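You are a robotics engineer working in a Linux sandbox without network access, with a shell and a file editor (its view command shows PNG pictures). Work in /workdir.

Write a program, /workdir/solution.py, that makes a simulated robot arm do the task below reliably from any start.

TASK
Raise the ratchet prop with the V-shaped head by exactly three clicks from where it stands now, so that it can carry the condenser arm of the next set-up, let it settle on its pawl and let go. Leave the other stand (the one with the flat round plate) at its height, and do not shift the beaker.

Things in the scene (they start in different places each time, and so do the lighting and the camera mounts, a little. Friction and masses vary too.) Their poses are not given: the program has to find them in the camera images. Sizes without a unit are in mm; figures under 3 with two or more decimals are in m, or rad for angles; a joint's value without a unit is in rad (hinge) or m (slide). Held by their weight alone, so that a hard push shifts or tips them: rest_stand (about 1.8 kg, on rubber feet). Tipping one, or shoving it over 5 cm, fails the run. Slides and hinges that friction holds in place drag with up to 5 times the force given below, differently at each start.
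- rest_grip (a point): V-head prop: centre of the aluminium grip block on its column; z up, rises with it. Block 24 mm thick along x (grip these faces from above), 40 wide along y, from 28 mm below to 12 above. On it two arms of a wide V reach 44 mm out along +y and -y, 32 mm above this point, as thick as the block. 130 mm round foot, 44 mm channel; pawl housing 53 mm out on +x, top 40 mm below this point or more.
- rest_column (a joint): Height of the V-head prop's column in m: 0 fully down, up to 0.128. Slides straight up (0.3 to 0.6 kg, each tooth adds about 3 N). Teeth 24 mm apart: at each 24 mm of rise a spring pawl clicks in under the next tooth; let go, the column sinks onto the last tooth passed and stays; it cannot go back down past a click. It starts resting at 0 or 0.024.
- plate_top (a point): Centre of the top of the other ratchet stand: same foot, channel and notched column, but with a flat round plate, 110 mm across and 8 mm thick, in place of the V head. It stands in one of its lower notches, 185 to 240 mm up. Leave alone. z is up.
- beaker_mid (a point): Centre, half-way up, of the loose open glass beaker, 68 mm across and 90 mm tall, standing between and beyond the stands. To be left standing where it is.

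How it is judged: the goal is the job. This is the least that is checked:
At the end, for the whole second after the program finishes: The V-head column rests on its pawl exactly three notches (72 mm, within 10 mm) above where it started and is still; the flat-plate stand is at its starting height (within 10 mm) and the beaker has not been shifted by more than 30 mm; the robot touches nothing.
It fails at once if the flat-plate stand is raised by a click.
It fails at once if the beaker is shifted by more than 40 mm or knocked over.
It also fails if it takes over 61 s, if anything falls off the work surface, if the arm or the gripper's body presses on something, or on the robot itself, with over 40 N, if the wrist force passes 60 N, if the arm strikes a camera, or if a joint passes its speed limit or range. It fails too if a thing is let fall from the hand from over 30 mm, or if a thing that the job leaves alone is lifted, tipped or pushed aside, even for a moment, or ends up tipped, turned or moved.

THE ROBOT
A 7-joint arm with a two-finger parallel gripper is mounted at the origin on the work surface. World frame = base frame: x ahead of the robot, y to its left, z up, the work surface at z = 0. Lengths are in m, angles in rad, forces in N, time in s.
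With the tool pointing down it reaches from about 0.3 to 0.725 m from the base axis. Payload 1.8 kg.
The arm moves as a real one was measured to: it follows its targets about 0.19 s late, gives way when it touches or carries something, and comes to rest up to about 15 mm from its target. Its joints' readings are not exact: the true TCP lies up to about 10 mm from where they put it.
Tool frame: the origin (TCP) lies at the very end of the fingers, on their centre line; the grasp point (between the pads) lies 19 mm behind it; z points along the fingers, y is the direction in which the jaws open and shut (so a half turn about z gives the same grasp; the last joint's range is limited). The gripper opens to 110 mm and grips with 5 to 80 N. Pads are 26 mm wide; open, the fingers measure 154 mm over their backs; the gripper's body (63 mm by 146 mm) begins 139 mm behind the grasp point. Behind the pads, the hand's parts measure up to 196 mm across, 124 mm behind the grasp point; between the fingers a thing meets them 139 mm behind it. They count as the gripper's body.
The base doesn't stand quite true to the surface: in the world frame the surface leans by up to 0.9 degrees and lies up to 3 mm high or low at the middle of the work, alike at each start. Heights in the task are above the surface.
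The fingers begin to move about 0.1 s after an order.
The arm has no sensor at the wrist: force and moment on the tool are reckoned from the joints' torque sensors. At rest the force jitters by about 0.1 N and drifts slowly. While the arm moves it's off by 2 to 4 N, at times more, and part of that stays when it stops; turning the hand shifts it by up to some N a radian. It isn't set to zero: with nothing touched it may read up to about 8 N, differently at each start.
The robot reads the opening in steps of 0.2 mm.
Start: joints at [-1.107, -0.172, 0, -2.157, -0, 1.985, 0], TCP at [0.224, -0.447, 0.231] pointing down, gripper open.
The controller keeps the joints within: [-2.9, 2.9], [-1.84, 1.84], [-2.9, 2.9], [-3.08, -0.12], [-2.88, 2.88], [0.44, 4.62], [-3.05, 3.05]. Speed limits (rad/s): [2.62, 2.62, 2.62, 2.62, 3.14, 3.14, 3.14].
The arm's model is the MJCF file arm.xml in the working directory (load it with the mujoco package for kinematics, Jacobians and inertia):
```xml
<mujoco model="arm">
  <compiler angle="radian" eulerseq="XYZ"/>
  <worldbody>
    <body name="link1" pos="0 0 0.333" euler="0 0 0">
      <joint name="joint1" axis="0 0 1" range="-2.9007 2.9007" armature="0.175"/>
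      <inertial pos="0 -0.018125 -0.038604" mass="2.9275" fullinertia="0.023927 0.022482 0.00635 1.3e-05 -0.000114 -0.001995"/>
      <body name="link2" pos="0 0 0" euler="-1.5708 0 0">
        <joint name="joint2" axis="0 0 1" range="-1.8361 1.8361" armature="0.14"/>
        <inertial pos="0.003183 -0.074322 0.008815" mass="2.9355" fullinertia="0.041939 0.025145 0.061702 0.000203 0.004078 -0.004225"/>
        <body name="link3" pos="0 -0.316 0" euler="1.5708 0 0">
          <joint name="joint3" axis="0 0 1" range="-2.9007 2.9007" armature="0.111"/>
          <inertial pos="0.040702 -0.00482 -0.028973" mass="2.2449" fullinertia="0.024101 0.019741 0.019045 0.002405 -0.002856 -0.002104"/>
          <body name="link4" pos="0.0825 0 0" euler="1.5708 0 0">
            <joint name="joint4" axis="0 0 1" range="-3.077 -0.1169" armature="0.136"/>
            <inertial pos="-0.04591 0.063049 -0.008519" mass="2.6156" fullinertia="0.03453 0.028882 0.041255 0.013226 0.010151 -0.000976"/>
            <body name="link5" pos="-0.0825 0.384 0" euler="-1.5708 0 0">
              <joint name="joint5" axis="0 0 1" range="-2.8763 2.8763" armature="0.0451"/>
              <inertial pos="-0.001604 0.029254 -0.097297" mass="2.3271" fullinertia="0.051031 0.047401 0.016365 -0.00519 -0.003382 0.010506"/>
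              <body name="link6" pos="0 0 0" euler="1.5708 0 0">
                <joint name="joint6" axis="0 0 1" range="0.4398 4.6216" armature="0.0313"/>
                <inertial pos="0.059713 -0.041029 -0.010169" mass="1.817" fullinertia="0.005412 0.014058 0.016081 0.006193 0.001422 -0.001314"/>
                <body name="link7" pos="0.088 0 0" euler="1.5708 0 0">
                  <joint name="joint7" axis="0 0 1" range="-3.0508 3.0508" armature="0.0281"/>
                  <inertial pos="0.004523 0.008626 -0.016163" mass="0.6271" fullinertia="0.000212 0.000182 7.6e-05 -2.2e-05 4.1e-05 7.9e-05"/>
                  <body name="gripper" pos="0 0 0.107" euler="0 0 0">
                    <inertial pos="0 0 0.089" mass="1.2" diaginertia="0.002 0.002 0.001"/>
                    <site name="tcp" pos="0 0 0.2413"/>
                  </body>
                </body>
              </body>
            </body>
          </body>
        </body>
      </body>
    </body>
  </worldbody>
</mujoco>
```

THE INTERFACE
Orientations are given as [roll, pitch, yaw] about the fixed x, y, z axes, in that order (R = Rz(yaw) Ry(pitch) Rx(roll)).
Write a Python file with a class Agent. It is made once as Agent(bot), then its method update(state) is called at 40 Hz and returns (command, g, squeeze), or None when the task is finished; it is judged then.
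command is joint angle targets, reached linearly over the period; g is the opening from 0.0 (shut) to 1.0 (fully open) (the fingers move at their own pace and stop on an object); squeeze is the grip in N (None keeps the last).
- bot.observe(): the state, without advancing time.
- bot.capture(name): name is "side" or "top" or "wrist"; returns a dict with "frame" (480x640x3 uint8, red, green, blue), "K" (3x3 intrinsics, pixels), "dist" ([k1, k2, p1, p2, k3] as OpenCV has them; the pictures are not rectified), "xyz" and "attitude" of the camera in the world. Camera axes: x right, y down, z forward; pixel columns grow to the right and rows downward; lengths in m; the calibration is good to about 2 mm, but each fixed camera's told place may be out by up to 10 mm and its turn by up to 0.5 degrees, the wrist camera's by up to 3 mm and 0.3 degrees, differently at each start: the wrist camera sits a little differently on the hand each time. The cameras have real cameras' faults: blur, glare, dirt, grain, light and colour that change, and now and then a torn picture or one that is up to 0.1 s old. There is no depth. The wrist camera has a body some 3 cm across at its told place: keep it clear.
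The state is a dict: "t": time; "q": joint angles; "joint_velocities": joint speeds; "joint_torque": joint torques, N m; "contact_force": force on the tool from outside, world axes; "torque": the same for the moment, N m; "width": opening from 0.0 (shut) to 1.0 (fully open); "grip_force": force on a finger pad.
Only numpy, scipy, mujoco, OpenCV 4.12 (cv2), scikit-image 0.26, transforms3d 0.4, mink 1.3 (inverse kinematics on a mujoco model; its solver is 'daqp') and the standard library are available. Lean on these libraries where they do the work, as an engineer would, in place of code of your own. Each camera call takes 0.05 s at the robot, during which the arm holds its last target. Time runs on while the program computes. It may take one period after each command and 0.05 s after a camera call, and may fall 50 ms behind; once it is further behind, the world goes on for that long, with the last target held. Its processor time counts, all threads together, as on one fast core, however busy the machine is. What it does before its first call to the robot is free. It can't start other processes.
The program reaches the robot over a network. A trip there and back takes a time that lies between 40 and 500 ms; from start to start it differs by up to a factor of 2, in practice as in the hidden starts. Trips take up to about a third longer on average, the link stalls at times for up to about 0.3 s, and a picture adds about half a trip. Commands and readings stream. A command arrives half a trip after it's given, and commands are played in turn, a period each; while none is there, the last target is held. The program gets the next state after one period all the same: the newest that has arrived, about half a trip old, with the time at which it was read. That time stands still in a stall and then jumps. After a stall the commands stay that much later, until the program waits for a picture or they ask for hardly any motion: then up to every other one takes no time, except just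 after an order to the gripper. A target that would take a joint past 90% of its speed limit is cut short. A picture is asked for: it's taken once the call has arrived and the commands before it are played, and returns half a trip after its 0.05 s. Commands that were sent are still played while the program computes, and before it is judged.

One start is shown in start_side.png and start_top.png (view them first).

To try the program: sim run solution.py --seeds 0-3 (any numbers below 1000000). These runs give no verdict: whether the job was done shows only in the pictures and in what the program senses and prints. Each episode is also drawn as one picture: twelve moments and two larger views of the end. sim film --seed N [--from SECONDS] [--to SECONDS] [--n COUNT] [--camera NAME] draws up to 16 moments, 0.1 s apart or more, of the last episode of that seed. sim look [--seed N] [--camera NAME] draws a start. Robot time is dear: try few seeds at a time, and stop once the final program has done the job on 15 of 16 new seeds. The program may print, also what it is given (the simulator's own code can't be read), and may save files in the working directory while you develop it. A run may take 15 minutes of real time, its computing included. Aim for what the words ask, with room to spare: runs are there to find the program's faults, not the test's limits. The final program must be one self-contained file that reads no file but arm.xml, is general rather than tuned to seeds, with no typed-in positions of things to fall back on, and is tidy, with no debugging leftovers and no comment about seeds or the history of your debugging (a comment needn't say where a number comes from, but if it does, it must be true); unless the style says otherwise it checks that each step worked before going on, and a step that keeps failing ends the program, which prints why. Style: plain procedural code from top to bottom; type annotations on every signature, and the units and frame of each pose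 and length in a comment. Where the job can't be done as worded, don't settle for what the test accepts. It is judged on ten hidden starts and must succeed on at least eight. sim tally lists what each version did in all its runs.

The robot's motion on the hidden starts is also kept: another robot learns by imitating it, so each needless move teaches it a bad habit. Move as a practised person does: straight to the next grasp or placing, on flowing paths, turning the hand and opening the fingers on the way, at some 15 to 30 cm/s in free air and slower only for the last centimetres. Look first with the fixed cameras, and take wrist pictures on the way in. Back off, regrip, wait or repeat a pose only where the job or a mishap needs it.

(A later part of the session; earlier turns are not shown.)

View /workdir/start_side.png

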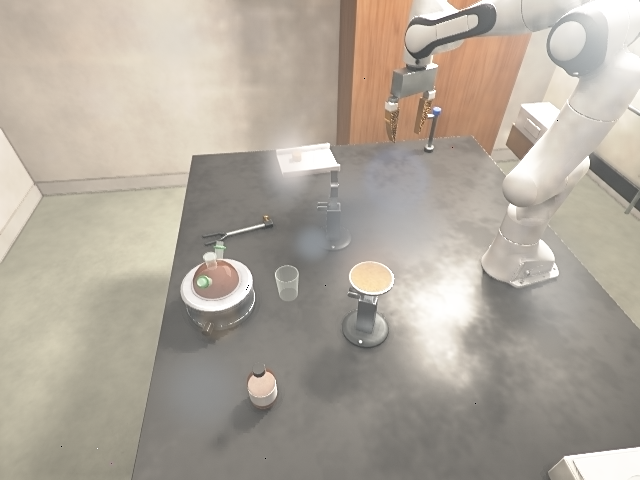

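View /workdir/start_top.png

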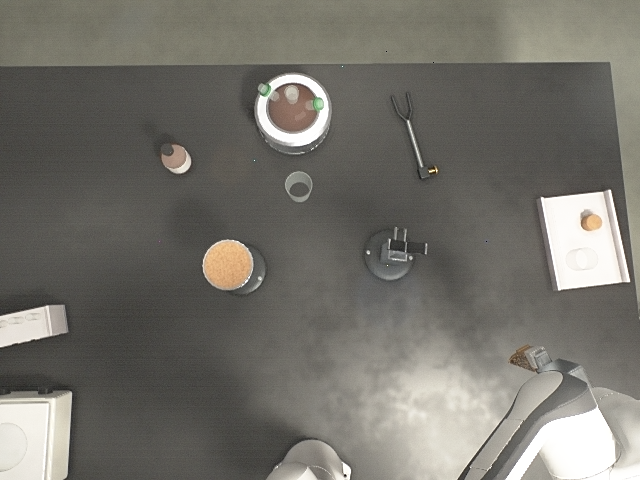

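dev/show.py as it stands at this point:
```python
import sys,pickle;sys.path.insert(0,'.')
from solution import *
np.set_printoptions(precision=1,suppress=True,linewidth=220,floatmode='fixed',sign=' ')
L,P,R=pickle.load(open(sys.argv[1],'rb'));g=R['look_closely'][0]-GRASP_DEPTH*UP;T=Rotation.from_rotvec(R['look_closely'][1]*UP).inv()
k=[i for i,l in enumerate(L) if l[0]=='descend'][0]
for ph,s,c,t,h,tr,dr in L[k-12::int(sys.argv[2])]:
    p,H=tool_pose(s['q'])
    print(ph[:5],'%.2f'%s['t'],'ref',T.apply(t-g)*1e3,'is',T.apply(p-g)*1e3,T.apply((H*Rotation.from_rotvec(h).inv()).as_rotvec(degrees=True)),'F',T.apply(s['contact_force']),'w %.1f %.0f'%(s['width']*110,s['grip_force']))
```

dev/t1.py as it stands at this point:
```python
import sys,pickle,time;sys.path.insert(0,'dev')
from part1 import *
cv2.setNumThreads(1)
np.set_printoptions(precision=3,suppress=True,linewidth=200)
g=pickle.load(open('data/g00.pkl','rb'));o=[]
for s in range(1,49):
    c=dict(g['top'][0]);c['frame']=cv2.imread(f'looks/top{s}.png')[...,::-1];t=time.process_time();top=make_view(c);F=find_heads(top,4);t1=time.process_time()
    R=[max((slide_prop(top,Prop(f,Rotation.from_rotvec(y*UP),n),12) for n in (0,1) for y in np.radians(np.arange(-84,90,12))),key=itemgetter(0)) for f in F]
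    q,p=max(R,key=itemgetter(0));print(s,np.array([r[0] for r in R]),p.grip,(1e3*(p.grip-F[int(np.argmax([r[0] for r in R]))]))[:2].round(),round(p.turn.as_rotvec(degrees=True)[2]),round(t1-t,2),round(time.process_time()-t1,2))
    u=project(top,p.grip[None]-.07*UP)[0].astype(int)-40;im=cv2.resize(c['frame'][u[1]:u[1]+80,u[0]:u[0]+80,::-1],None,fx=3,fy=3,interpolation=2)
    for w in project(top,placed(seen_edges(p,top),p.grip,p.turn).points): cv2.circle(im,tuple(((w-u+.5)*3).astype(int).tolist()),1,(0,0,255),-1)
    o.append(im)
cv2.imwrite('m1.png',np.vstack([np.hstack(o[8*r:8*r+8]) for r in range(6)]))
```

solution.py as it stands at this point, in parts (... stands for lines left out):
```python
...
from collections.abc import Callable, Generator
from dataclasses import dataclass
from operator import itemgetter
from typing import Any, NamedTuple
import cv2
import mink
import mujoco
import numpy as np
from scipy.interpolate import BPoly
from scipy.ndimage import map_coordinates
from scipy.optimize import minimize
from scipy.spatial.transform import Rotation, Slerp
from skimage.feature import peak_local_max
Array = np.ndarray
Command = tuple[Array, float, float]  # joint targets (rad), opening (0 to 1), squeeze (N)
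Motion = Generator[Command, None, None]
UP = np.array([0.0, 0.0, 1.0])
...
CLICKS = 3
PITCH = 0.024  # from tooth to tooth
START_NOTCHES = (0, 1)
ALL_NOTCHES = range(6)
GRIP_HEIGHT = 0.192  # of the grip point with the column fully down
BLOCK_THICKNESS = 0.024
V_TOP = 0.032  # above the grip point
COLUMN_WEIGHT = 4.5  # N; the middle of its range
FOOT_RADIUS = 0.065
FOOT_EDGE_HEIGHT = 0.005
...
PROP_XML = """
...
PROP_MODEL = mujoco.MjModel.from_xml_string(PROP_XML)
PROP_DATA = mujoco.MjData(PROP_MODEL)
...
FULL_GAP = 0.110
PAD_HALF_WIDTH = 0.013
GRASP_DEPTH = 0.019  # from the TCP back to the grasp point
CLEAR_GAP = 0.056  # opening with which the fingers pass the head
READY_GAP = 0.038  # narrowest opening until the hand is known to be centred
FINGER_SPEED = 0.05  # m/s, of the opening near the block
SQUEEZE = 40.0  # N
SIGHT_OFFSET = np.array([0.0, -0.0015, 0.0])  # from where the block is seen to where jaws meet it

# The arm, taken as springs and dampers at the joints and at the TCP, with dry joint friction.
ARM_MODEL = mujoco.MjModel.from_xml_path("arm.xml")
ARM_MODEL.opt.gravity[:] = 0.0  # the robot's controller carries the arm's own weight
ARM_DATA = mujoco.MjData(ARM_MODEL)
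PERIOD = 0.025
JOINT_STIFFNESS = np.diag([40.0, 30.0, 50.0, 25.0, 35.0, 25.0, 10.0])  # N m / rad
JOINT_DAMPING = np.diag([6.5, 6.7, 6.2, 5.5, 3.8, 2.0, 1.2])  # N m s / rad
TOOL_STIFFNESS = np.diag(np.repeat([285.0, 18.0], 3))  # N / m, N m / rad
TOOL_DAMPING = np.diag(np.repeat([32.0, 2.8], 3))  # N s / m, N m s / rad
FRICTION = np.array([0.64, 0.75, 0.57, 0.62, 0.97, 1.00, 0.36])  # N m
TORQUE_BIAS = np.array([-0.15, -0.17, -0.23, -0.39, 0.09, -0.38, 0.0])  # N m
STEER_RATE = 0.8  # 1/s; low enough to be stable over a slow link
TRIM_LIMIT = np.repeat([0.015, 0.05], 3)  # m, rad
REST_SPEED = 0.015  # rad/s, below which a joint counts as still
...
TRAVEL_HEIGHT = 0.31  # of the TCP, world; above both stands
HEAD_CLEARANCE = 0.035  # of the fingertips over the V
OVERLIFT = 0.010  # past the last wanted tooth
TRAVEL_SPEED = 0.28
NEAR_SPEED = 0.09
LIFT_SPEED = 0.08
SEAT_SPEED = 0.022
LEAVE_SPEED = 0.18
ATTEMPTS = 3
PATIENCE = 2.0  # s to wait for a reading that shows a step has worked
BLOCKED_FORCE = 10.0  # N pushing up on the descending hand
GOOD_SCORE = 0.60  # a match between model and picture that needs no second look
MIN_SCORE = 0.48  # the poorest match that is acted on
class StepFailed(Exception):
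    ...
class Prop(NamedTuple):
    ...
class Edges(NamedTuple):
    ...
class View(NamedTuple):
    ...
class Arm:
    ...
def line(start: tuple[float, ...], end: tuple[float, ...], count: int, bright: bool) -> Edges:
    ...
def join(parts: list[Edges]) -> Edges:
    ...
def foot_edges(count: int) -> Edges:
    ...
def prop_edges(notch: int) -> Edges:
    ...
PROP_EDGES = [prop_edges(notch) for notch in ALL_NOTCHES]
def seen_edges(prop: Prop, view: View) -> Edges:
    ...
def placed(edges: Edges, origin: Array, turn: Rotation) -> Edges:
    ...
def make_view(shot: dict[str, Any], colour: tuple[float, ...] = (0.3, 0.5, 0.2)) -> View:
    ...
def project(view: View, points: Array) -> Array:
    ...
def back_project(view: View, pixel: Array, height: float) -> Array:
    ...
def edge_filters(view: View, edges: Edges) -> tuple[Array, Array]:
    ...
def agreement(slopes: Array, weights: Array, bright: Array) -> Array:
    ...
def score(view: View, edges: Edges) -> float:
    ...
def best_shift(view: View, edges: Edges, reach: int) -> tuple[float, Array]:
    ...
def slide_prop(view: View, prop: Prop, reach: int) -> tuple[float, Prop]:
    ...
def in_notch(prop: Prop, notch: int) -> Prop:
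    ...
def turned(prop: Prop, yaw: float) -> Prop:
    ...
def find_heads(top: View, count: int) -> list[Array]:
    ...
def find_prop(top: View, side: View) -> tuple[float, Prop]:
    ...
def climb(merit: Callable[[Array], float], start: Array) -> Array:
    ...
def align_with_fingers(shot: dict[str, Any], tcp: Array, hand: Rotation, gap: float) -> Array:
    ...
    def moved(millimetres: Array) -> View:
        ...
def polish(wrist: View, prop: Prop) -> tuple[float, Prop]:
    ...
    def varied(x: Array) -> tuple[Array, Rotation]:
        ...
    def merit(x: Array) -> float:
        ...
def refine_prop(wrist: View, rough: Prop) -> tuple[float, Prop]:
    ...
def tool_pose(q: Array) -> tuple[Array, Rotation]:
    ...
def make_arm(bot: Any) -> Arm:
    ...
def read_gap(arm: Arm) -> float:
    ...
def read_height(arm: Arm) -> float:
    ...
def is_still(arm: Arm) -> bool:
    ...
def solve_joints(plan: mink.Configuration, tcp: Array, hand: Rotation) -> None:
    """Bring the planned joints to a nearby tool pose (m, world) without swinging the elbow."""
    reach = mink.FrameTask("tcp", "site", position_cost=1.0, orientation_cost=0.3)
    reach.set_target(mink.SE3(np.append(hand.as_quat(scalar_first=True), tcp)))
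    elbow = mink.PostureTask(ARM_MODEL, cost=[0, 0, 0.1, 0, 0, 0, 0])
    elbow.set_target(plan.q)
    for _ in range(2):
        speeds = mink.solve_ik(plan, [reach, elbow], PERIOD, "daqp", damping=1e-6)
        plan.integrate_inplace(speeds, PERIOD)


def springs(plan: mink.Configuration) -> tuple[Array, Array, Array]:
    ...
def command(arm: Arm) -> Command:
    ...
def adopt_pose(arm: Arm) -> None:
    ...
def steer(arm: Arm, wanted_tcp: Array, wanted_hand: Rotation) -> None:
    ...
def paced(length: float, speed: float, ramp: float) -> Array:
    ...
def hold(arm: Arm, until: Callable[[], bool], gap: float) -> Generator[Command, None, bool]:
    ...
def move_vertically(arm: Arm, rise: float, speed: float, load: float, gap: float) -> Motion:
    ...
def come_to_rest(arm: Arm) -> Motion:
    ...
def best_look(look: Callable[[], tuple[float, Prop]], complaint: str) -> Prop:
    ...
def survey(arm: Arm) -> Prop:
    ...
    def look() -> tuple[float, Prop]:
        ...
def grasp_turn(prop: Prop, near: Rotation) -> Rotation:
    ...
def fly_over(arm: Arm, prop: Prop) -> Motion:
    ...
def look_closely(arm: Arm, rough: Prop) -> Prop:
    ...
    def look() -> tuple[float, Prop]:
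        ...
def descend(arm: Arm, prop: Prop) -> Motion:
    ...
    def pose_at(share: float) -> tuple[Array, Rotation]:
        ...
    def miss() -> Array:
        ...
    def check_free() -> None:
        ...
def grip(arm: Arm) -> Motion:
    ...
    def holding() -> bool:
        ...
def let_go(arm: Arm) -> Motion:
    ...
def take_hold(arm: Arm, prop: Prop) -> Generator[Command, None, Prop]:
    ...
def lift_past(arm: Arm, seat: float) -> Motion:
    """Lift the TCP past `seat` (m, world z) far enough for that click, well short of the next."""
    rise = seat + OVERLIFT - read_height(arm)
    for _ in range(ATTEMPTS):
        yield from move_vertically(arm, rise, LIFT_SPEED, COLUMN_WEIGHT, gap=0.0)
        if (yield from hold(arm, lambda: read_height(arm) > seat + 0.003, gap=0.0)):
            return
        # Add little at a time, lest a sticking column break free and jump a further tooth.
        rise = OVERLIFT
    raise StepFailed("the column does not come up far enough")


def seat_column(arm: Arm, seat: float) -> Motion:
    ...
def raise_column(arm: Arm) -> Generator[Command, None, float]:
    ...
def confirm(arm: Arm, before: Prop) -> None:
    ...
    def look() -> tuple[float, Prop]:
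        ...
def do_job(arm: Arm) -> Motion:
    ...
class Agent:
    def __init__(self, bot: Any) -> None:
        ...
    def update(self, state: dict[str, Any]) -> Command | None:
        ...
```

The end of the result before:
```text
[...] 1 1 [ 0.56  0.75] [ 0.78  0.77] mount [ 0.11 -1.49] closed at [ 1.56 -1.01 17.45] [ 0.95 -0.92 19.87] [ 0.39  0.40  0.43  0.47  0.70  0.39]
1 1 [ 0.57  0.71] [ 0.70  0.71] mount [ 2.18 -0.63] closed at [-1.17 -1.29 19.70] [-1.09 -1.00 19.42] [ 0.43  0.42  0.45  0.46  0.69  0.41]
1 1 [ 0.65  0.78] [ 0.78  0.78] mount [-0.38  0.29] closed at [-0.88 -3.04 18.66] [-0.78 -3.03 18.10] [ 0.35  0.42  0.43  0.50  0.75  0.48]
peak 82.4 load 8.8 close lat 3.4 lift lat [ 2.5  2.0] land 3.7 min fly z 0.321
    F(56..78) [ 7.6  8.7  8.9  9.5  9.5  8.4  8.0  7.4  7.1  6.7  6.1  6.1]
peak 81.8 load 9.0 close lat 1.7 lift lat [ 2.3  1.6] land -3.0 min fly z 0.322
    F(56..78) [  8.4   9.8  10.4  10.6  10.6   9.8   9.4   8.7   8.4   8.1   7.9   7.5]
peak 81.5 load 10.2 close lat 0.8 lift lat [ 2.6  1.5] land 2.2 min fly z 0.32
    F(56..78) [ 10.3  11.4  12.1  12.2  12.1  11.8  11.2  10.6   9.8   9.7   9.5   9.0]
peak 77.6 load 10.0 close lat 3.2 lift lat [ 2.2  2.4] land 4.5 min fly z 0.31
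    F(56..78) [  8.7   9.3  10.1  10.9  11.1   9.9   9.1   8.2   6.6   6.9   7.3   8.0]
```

```bash
cd /workdir; python dev/show.py data/r1799216832055129676.pkl 4 | grep -v desce; python - <<'E'
import pickle,glob,numpy as np
np.set_printoptions(precision=2,suppress=True,linewidth=200)
for f in sorted(glob.glob('data/r*'))[-8:]:
    L,P,R=pickle.load(open(f,'rb'));C=np.array([l[2][0] for l in L[:-1]]);v=abs(np.diff(C,axis=0))*40;V=np.array([l[1]['joint_velocities'] for l in L])
    print(v.max(0),L[v.max(1).argmax()][0],abs(V).max(0),C[-1],[p[0][0] for p in P])
E
```

View /workdir/pics/film_12_41.png

```text
fly_o 3.66 ref [  2.9  13.1  87.5] is [-74.6  29.3 118.3] [ 0.3  0.1 -0.4] F [-2.0  1.6  1.9] w 109.9 0
fly_o 3.75 ref [  2.9  13.1  87.5] is [-47.9  26.9 114.4] [ 0.3  0.1 -0.2] F [-0.3  1.5  2.4] w 109.9 0
fly_o 3.83 ref [  2.9  13.1  87.5] is [-28.6  24.3 110.2] [ 0.3  0.1  0.0] F [ 0.4  1.0  2.2] w 109.9 0
grip 6.47 ref [-0.0  0.0  0.0] is [ 1.1  1.6  2.1] [ 0.0 -0.0  0.0] F [-0.7  0.7  0.8] w 60.0 0
grip 6.58 ref [-0.0  0.0  0.0] is [ 1.0  1.6  0.7] [-0.0 -0.0  0.0] F [ 0.0  0.5  1.1] w 57.1 0
grip 6.65 ref [-0.0  0.0  0.0] is [ 0.9  1.5  0.7] [-0.0 -0.0  0.0] F [ 0.2  0.2  1.5] w 56.4 0
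grip 6.75 ref [-0.0  0.0  0.0] is [ 0.7  1.3  0.7] [-0.0 -0.0  0.0] F [-0.1  0.2  1.4] w 54.2 0
grip 6.85 ref [-0.0  0.0  0.0] is [ 0.5  1.2  0.7] [-0.0 -0.0 -0.0] F [ 0.1  0.3  1.5] w 49.7 0
grip 6.97 ref [-0.0  0.0  0.0] is [ 0.3  1.1  0.6] [-0.0 -0.0 -0.0] F [ 0.2  0.3  1.6] w 43.5 0
grip 7.03 ref [-0.0  0.0  0.0] is [ 0.2  1.1  0.5] [-0.0 -0.0 -0.0] F [ 0.0  0.4  1.4] w 40.6 0
grip 7.13 ref [-0.0  0.0  0.0] is [ 0.2  1.1  0.5] [-0.0 -0.0 -0.0] F [ 0.0  0.5  1.2] w 35.6 0
grip 7.28 ref [-0.0  0.0  0.0] is [ 0.2  1.0  0.5] [-0.0 -0.0 -0.0] F [ 0.1  0.6  1.5] w 28.7 0
grip 7.38 ref [-0.0  0.0  0.0] is [ 1.6  0.9  0.6] [-0.1 -0.2  0.0] F [ 1.8  0.6  1.8] w 23.2 15
lift_ 7.48 ref [ 1.7  0.9  1.2] is [ 1.5  0.9  0.5] [-0.0  0.0  0.0] F [ 1.2  0.7  3.3] w 22.5 40
lift_ 7.55 ref [ 1.7  0.9  5.2] is [ 1.6  0.9  0.5] [-0.0  0.0  0.0] F [ 1.2  0.6  2.8] w 22.5 40
lift_ 7.64 ref [  1.7   0.9  12.5] is [ 1.6  0.9  0.5] [-0.0  0.0  0.0] F [ 1.1  0.6  2.8] w 22.5 40
lift_ 7.71 ref [  1.7   0.9  20.5] is [ 1.5  0.8  0.5] [-0.0  0.0  0.0] F [ 1.1  0.4  3.0] w 22.5 40
lift_ 7.84 ref [  1.7   0.9  28.5] is [ 1.5  0.9  0.5] [-0.0  0.0  0.0] F [ 1.3  0.4  2.8] w 22.5 40
lift_ 7.94 ref [  1.7   0.9  36.5] is [ 1.6  0.9  0.5] [-0.0  0.0  0.0] F [ 1.0  0.4  2.9] w 22.5 40
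lift_ 8.07 ref [  1.7   0.9  44.5] is [ 1.5  1.0  1.3] [ 0.0  0.1  0.0] F [ 0.5 -1.2 -6.6] w 22.5 40
lift_ 8.10 ref [  1.7   0.9  52.5] is [ 1.2  1.1  1.6] [ 0.0  0.1  0.0] F [-0.0 -1.3 -7.7] w 22.5 40
lift_ 8.18 ref [  1.7   0.9  60.5] is [ 0.9  1.2  3.5] [ 0.1  0.2  0.0] F [ 1.4 -1.1 -8.8] w 22.2 40
lift_ 8.30 ref [  1.7   0.9  68.5] is [  1.0   1.1  10.3] [ 0.1  0.2  0.0] F [  0.8  -1.8 -10.6] w 22.2 40
lift_ 8.40 ref [  1.7   0.9  76.2] is [  0.7   1.5  16.5] [ 0.2  0.3  0.0] F [ -0.4  -1.0 -11.2] w 22.2 40
lift_ 8.56 ref [  1.7   0.9  81.2] is [  0.8   1.0  29.7] [ 0.2  0.3  0.0] F [ 0.7 -0.8 -9.0] w 22.2 40
lift_ 8.65 ref [  1.7   0.9  82.5] is [  0.6   1.2  38.6] [ 0.3  0.3  0.0] F [ 0.7 -0.9 -9.9] w 22.2 40
lift_ 8.72 ref [  1.7   0.9  82.5] is [  0.5   1.3  44.1] [ 0.3  0.3  0.0] F [-0.2 -1.1 -9.2] w 22.2 40
lift_ 8.81 ref [  1.7   0.9  82.5] is [  0.5   1.0  52.4] [ 0.2  0.3 -0.0] F [ 0.4 -0.3 -7.7] w 22.2 40
lift_ 8.96 ref [  1.7   0.9  82.5] is [  0.1   1.4  65.4] [ 0.2  0.3 -0.0] F [ 1.2 -0.3 -9.5] w 22.2 40
lift_ 9.02 ref [  1.7   0.9  82.5] is [  0.1   1.1  69.6] [ 0.2  0.3 -0.0] F [ 1.9 -0.4 -7.5] w 22.2 40
lift_ 9.07 ref [  1.7   0.9  82.5] is [  0.2   0.9  73.0] [ 0.2  0.3 -0.0] F [ 2.3 -0.1 -4.8] w 22.2 40
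seat_ 9.17 ref [  1.7   0.9  82.5] is [  0.1   0.9  77.5] [ 0.1  0.3 -0.0] F [ 2.0  0.2 -5.9] w 22.2 40
seat_ 9.28 ref [  1.7   0.9  81.6] is [  0.1   0.8  78.2] [ 0.1  0.2 -0.1] F [ 2.2  0.7 -6.6] w 22.2 40
seat_ 9.47 ref [  1.7   0.9  79.8] is [  0.1   0.8  78.2] [ 0.1  0.2 -0.1] F [ 2.1  0.6 -6.7] w 22.2 40
seat_ 9.49 ref [  1.7   0.9  77.6] is [  0.1   0.8  78.2] [ 0.1  0.2 -0.1] F [ 2.0  0.5 -6.5] w 22.2 40
seat_ 9.59 ref [  1.7   0.9  75.4] is [  0.1   0.8  78.1] [ 0.1  0.2 -0.1] F [ 2.2  0.6 -6.6] w 22.2 40
seat_ 9.75 ref [  1.7   0.9  73.2] is [  0.1   0.8  78.2] [ 0.1  0.2 -0.1] F [ 2.2  0.5 -6.7] w 22.2 40
seat_ 9.87 ref [  1.7   0.9  71.4] is [  0.2   0.6  78.0] [ 0.1  0.2 -0.1] F [ 2.4  0.8 -4.3] w 22.2 40
seat_ 9.97 ref [  1.7   0.9  70.6] is [  0.6   0.3  77.8] [ 0.0  0.1 -0.1] F [ 2.3  1.6 -2.3] w 22.2 40
seat_ 10.05 ref [  1.7   0.9  70.5] is [  0.7   0.4  77.7] [-0.0  0.1 -0.1] F [ 2.0  1.2 -1.5] w 22.5 40
seat_ 10.15 ref [  1.7   0.9  70.5] is [  0.5   0.5  77.2] [-0.1  0.0 -0.1] F [ 1.8  0.9 -1.0] w 22.5 40
seat_ 10.26 ref [  1.7   0.9  70.5] is [  0.4   0.4  75.3] [-0.1 -0.0 -0.2] F [ 2.0  0.6 -0.1] w 22.5 40
seat_ 10.36 ref [  1.7   0.9  70.5] is [  0.9   0.2  72.5] [-0.1 -0.1 -0.2] F [ 2.6  1.7  5.9] w 22.5 40
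seat_ 10.43 ref [  1.7   0.9  70.5] is [  1.0   0.5  72.6] [-0.1 -0.1 -0.2] F [ 1.2  1.3  2.5] w 22.5 40
let_g 10.53 ref [  1.7   0.9  70.5] is [  0.8   0.5  72.6] [-0.1 -0.2 -0.2] F [ 1.4  1.2  2.8] w 22.5 40
let_g 10.68 ref [  1.7   0.9  70.5] is [  0.8   0.5  72.6] [-0.1 -0.2 -0.2] F [ 1.4  1.2  3.3] w 22.5 40
let_g 10.78 ref [  1.7   0.9  70.5] is [  0.8   0.5  72.6] [-0.1 -0.2 -0.2] F [ 1.6  1.2  3.5] w 22.5 40
let_g 10.86 ref [  1.7   0.9  70.5] is [  0.8   0.5  72.6] [-0.1 -0.2 -0.2] F [ 1.4  1.2  3.4] w 22.5 40
let_g 10.90 ref [  1.7   0.9  70.5] is [  0.8   0.5  72.6] [-0.1 -0.2 -0.2] F [ 1.4  1.2  3.4] w 22.5 40
let_g 11.00 ref [  1.7   0.9  70.5] is [  0.8   0.5  72.6] [-0.1 -0.2 -0.2] F [ 1.4  1.2  3.4] w 22.5 40
let_g 11.18 ref [  1.7   0.9  72.1] is [ 1.4 -0.6 72.1] [-0.2 -0.3 -0.3] F [ 0.6  0.3  2.2] w 28.7 0
let_g 11.28 ref [  1.7   0.9  81.1] is [ 0.8 -1.4 71.7] [-0.3 -0.3 -0.3] F [ 0.5 -0.1  2.0] w 33.7 0
let_g 11.37 ref [  1.7   0.9  97.5] is [ 0.5 -1.7 71.6] [-0.3 -0.3 -0.4] F [ 0.7 -0.5  1.9] w 36.8 0
let_g 11.47 ref [   1.7    0.9  115.5] is [ 0.4 -1.7 71.5] [-0.3 -0.3 -0.4] F [ 0.8 -0.5  2.1] w 40.9 0
let_g 11.57 ref [   1.7    0.9  133.5] is [ 0.5 -1.7 71.5] [-0.3 -0.3 -0.4] F [ 0.9 -0.5  2.3] w 46.1 0
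let_g 11.62 ref [   1.7    0.9  148.8] is [ 0.5 -1.7 71.5] [-0.3 -0.3 -0.4] F [ 0.7 -0.5  2.1] w 48.3 0
let_g 11.68 ref [   1.7    0.9  155.8] is [ 0.6 -2.0 72.3] [-0.3 -0.4 -0.4] F [ 0.2  0.1  0.7] w 49.7 0
let_g 11.88 ref [   1.7    0.9  156.5] is [-1.3  1.5 98.5] [-0.1 -0.2 -0.3] F [-0.6  0.8 -1.0] w 54.0 0
let_g 11.94 ref [   1.7    0.9  156.5] is [ -1.6   2.9 112.7] [-0.0 -0.1 -0.3] F [-1.5  1.5  0.6] w 55.4 0
let_g 12.04 ref [   1.7    0.9  156.5] is [ -1.0   4.7 131.6] [ 0.1 -0.1 -0.1] F [-1.5  0.6  0.6] w 55.9 0
confi 12.18 ref [   1.7    0.9  156.5] is [   0.7    7.0  151.8] [ 0.3  0.1  0.1] F [-1.2  1.8  1.6] w 55.9 0
[0.58 0.45 0.16 0.67 0.28 0.9  0.71] let_go [0.56 0.42 0.03 0.49 0.08 0.53 0.66] [-0.3   0.13 -0.01 -1.56  0.01  1.65 -1.17] ['t', 's', 'w', 's', 's', 't', 'w']
[0.76 0.6  0.22 0.69 0.22 0.9  0.34] let_go [0.73 0.57 0.04 0.5  0.08 0.53 0.28] [ 0.4   0.08 -0.01 -1.59 -0.01  1.64 -0.3 ] ['t', 's', 'w', 'w', 's', 's', 't', 'w']
[0.78 0.62 0.23 0.82 0.18 0.92 0.39] let_go [0.75 0.58 0.03 0.56 0.06 0.52 0.33] [ 0.43  0.09 -0.   -1.52 -0.01  1.58 -0.48] ['t', 's', 'w', 'w', 's', 's', 't', 'w']
[0.74 0.59 0.1  0.7  0.19 0.93 0.72] let_go [0.73 0.48 0.02 0.51 0.03 0.54 0.71] [ 0.26 -0.26 -0.01 -1.93  0.    1.65  1.29] ['t', 's', 'w', 's', 's', 't', 'w']
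[0.62 0.31 0.13 0.71 0.21 0.92 0.54] let_go [0.59 0.24 0.04 0.52 0.03 0.53 0.36] [-0.52 -0.07 -0.01 -1.74 -0.    1.65  0.27] ['t', 's', 'w', 'w', 's', 't', 'w']
[0.63 0.45 0.1  0.71 0.26 0.93 0.94] fly_over [0.64 0.3  0.04 0.52 0.02 0.53 0.87] [-0.28 -0.26 -0.01 -1.92  0.    1.64 -1.39] ['t', 's', 'w', 'w', 's', 't', 'w']
[0.65 0.44 0.17 0.77 0.24 0.92 0.48] let_go [0.58 0.31 0.03 0.53 0.04 0.53 0.26] [-0.62  0.02 -0.01 -1.61  0.01  1.62  0.12] ['t', 's', 'w', 'w', 's', 't', 'w']
[0.55 0.71 0.09 1.44 0.1  1.04 0.48] let_go [0.53 0.64 0.03 1.01 0.04 0.68 0.49] [-0.46  0.6  -0.01 -0.78 -0.    1.37  0.57] ['t', 's', 'w', 'w', 's', 't', 'w']
```

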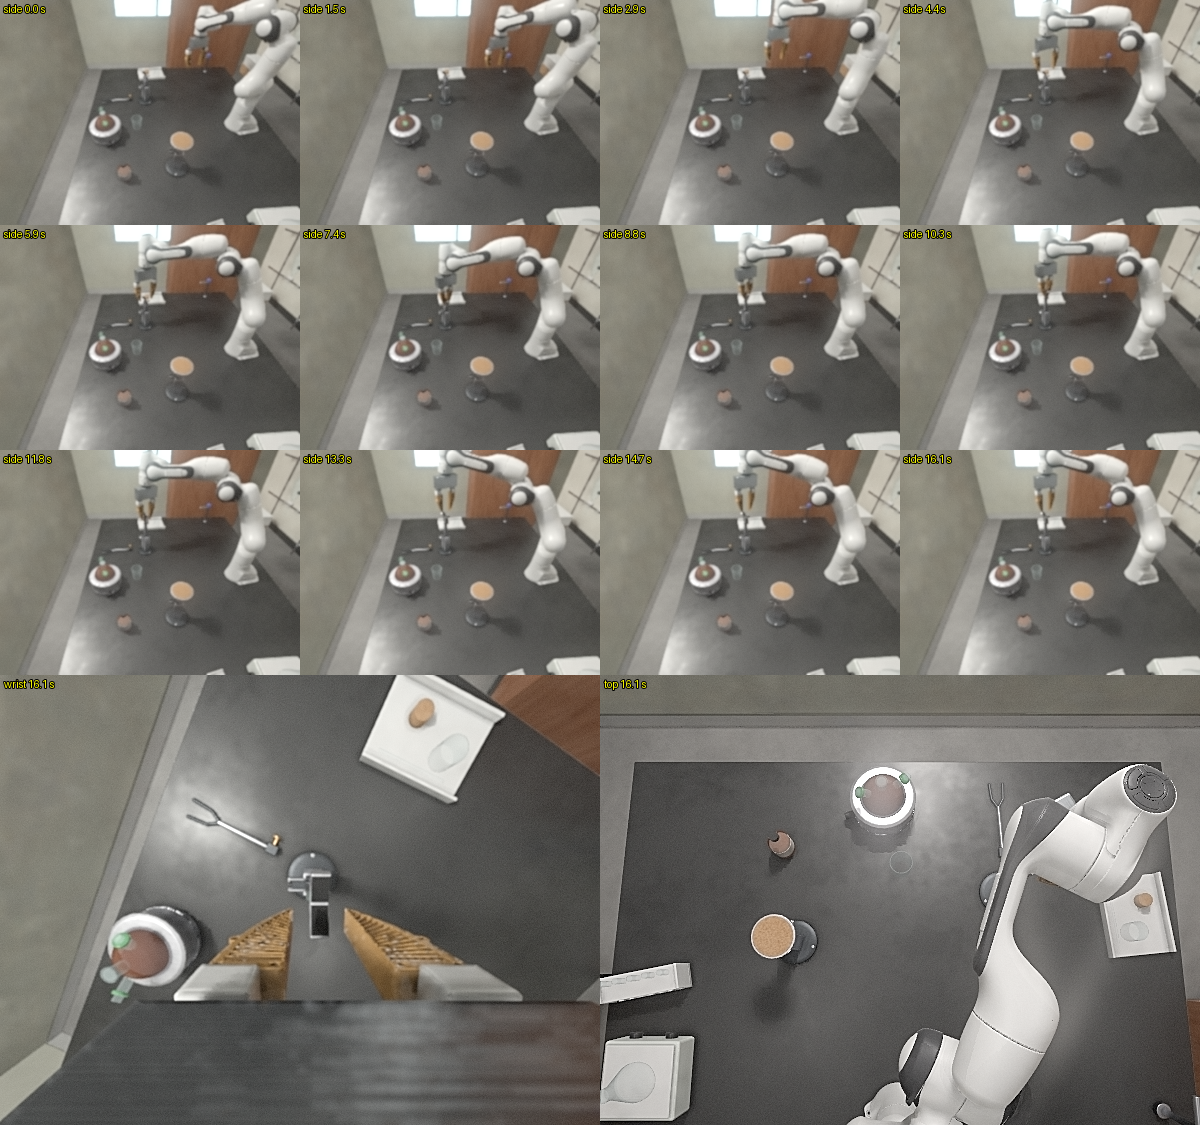

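```bash
cd /workdir; python - <<'E'
s=open('solution.py').read()
def rep(a,b):
    global s
    assert s.count(a)==1,a
    s=s.replace(a,b)
rep('ARM_DATA = mujoco.MjData(ARM_MODEL)\n','''ARM_MODEL.joint("joint4").range[1] = -0.75  # keeps the elbow bent: at full reach the hand leans
ARM_LIMITS = [mink.ConfigurationLimit(ARM_MODEL, gain=0.08)]  # a low gain nears limits smoothly
ARM_DATA = mujoco.MjData(ARM_MODEL)
''')
rep('orientation_cost=0.3','orientation_cost=0.1')
rep('"daqp", damping=1e-6)','"daqp", 1e-6, limits=ARM_LIMITS)')
rep('-0.0015, 0.0]','-0.0018, 0.0]')
rep('rise = seat + OVERLIFT - read_height(arm)','rise = seat + OVERLIFT - arm.tcp[2]')
open('solution.py','w').write(s)
E
python -c "import mink,inspect;print(inspect.signature(mink.solve_ik))"
cat > dev/fake.py <<'E'
import sys,pickle,time;sys.path.insert(0,'.')
import solution as S
from solution import *
np.set_printoptions(precision=3,suppress=True,linewidth=200)
st0=pickle.load(open('data/g00.pkl','rb'))['st']
def run(r,az,yaw,block=True,stuck=False):
    p=Prop(np.array([r*np.cos(az),r*np.sin(az),.22]),Rotation.from_rotvec(yaw*UP),1)
    S.survey=lambda a:p;S.look_closely=lambda a,b:p;S.confirm=lambda a,b:None
    class B: observe=lambda s:dict(st0)
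    A=Agent(B());st=dict(st0);C=[];H=[st]*18;E=[]
    while (c:=A.update(H[-18])) is not None:
        a=A.arm;w=max(c[1],.0225/.11*block);g=40.*(c[1]<w)
        H.append(dict(st0,t=len(C)*.025,q=H[-1]['q'] if stuck and g else a.plan.q,joint_velocities=a.speeds,width=w,grip_force=g));C.append(c[0]);t,h=tool_pose(a.plan.q);E.append([np.linalg.norm(t-a.tcp),(h*a.hand.inv()).magnitude()])
    C=np.array(C);print(r,az,len(C)*.025,abs(np.diff(C,axis=0)).max(0)*40,'q4',C[:,3].max().round(2),np.max(E,0))
for a in [(.725,-.5,.9),(.725,.5,-.9),(.70,.3,0),(.45,.25,.9),(.55,.65,.7),(.55,.65,.6)]: run(*a)
run(.5,.3,0,block=False);run(.5,.3,0,stuck=True)
E
python dev/fake.py; awk 'length>100' solution.py
```

```text
(configuration: mink.configuration.Configuration, tasks: Sequence[mink.tasks.task.BaseTask], dt: float, solver: str, damping: float = 1e-12, safety_break: bool = False, limits: Optional[Sequence[mink.limits.limit.Limit]] = None, constraints: Optional[Sequence[mink.tasks.task.Task]] = None, **kwargs) -> numpy.ndarray
Done: the prop went from notch 1 to notch 4 and came to rest 70.0 mm higher.
0.725 -0.5 9.450000000000001 [0.537 1.901 0.085 2.047 0.096 1.217 0.451] q4 -0.65 [0.002 0.068]
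Done: the prop went from notch 1 to notch 4 and came to rest 70.0 mm higher.
0.725 0.5 11.075000000000001 [0.698 1.896 0.091 2.047 0.067 1.217 0.339] q4 -0.65 [0.002 0.068]
Done: the prop went from notch 1 to notch 4 and came to rest 70.1 mm higher.
0.7 0.3 10.675 [0.645 3.126 0.077 3.452 0.073 1.064 0.645] q4 -0.65 [0.    0.015]
Done: the prop went from notch 1 to notch 4 and came to rest 70.1 mm higher.
0.45 0.25 10.025 [0.766 0.621 0.075 0.74  0.079 0.931 0.575] q4 -1.96 [0. 0.]
Done: the prop went from notch 1 to notch 4 and came to rest 70.1 mm higher.
0.55 0.65 10.75 [0.845 0.706 0.046 0.763 0.088 0.92  0.768] q4 -1.62 [0. 0.]
Done: the prop went from notch 1 to notch 4 and came to rest 69.8 mm higher.
0.55 0.65 11.8 [100.401 130.674  40.287  19.868  52.65   53.823  43.778] q4 -1.75 [0.02 0.82]
Missed: the fingers close to 0 mm, not on the block.
Missed: the fingers close to 0 mm, not on the block.
Missed: the fingers close to 0 mm, not on the block.
Stopped: the block cannot be gripped.
0.5 0.3 21.55 [0.74  0.584 0.068 0.59  0.059 0.948 0.733] q4 -2.01 [0.    0.001]
Stopped: the column does not come up far enough.
0.5 0.3 21.05 [0.74  0.584 0.068 0.585 0.059 0.949 0.733] q4 -1.97 [0.    0.001]
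```

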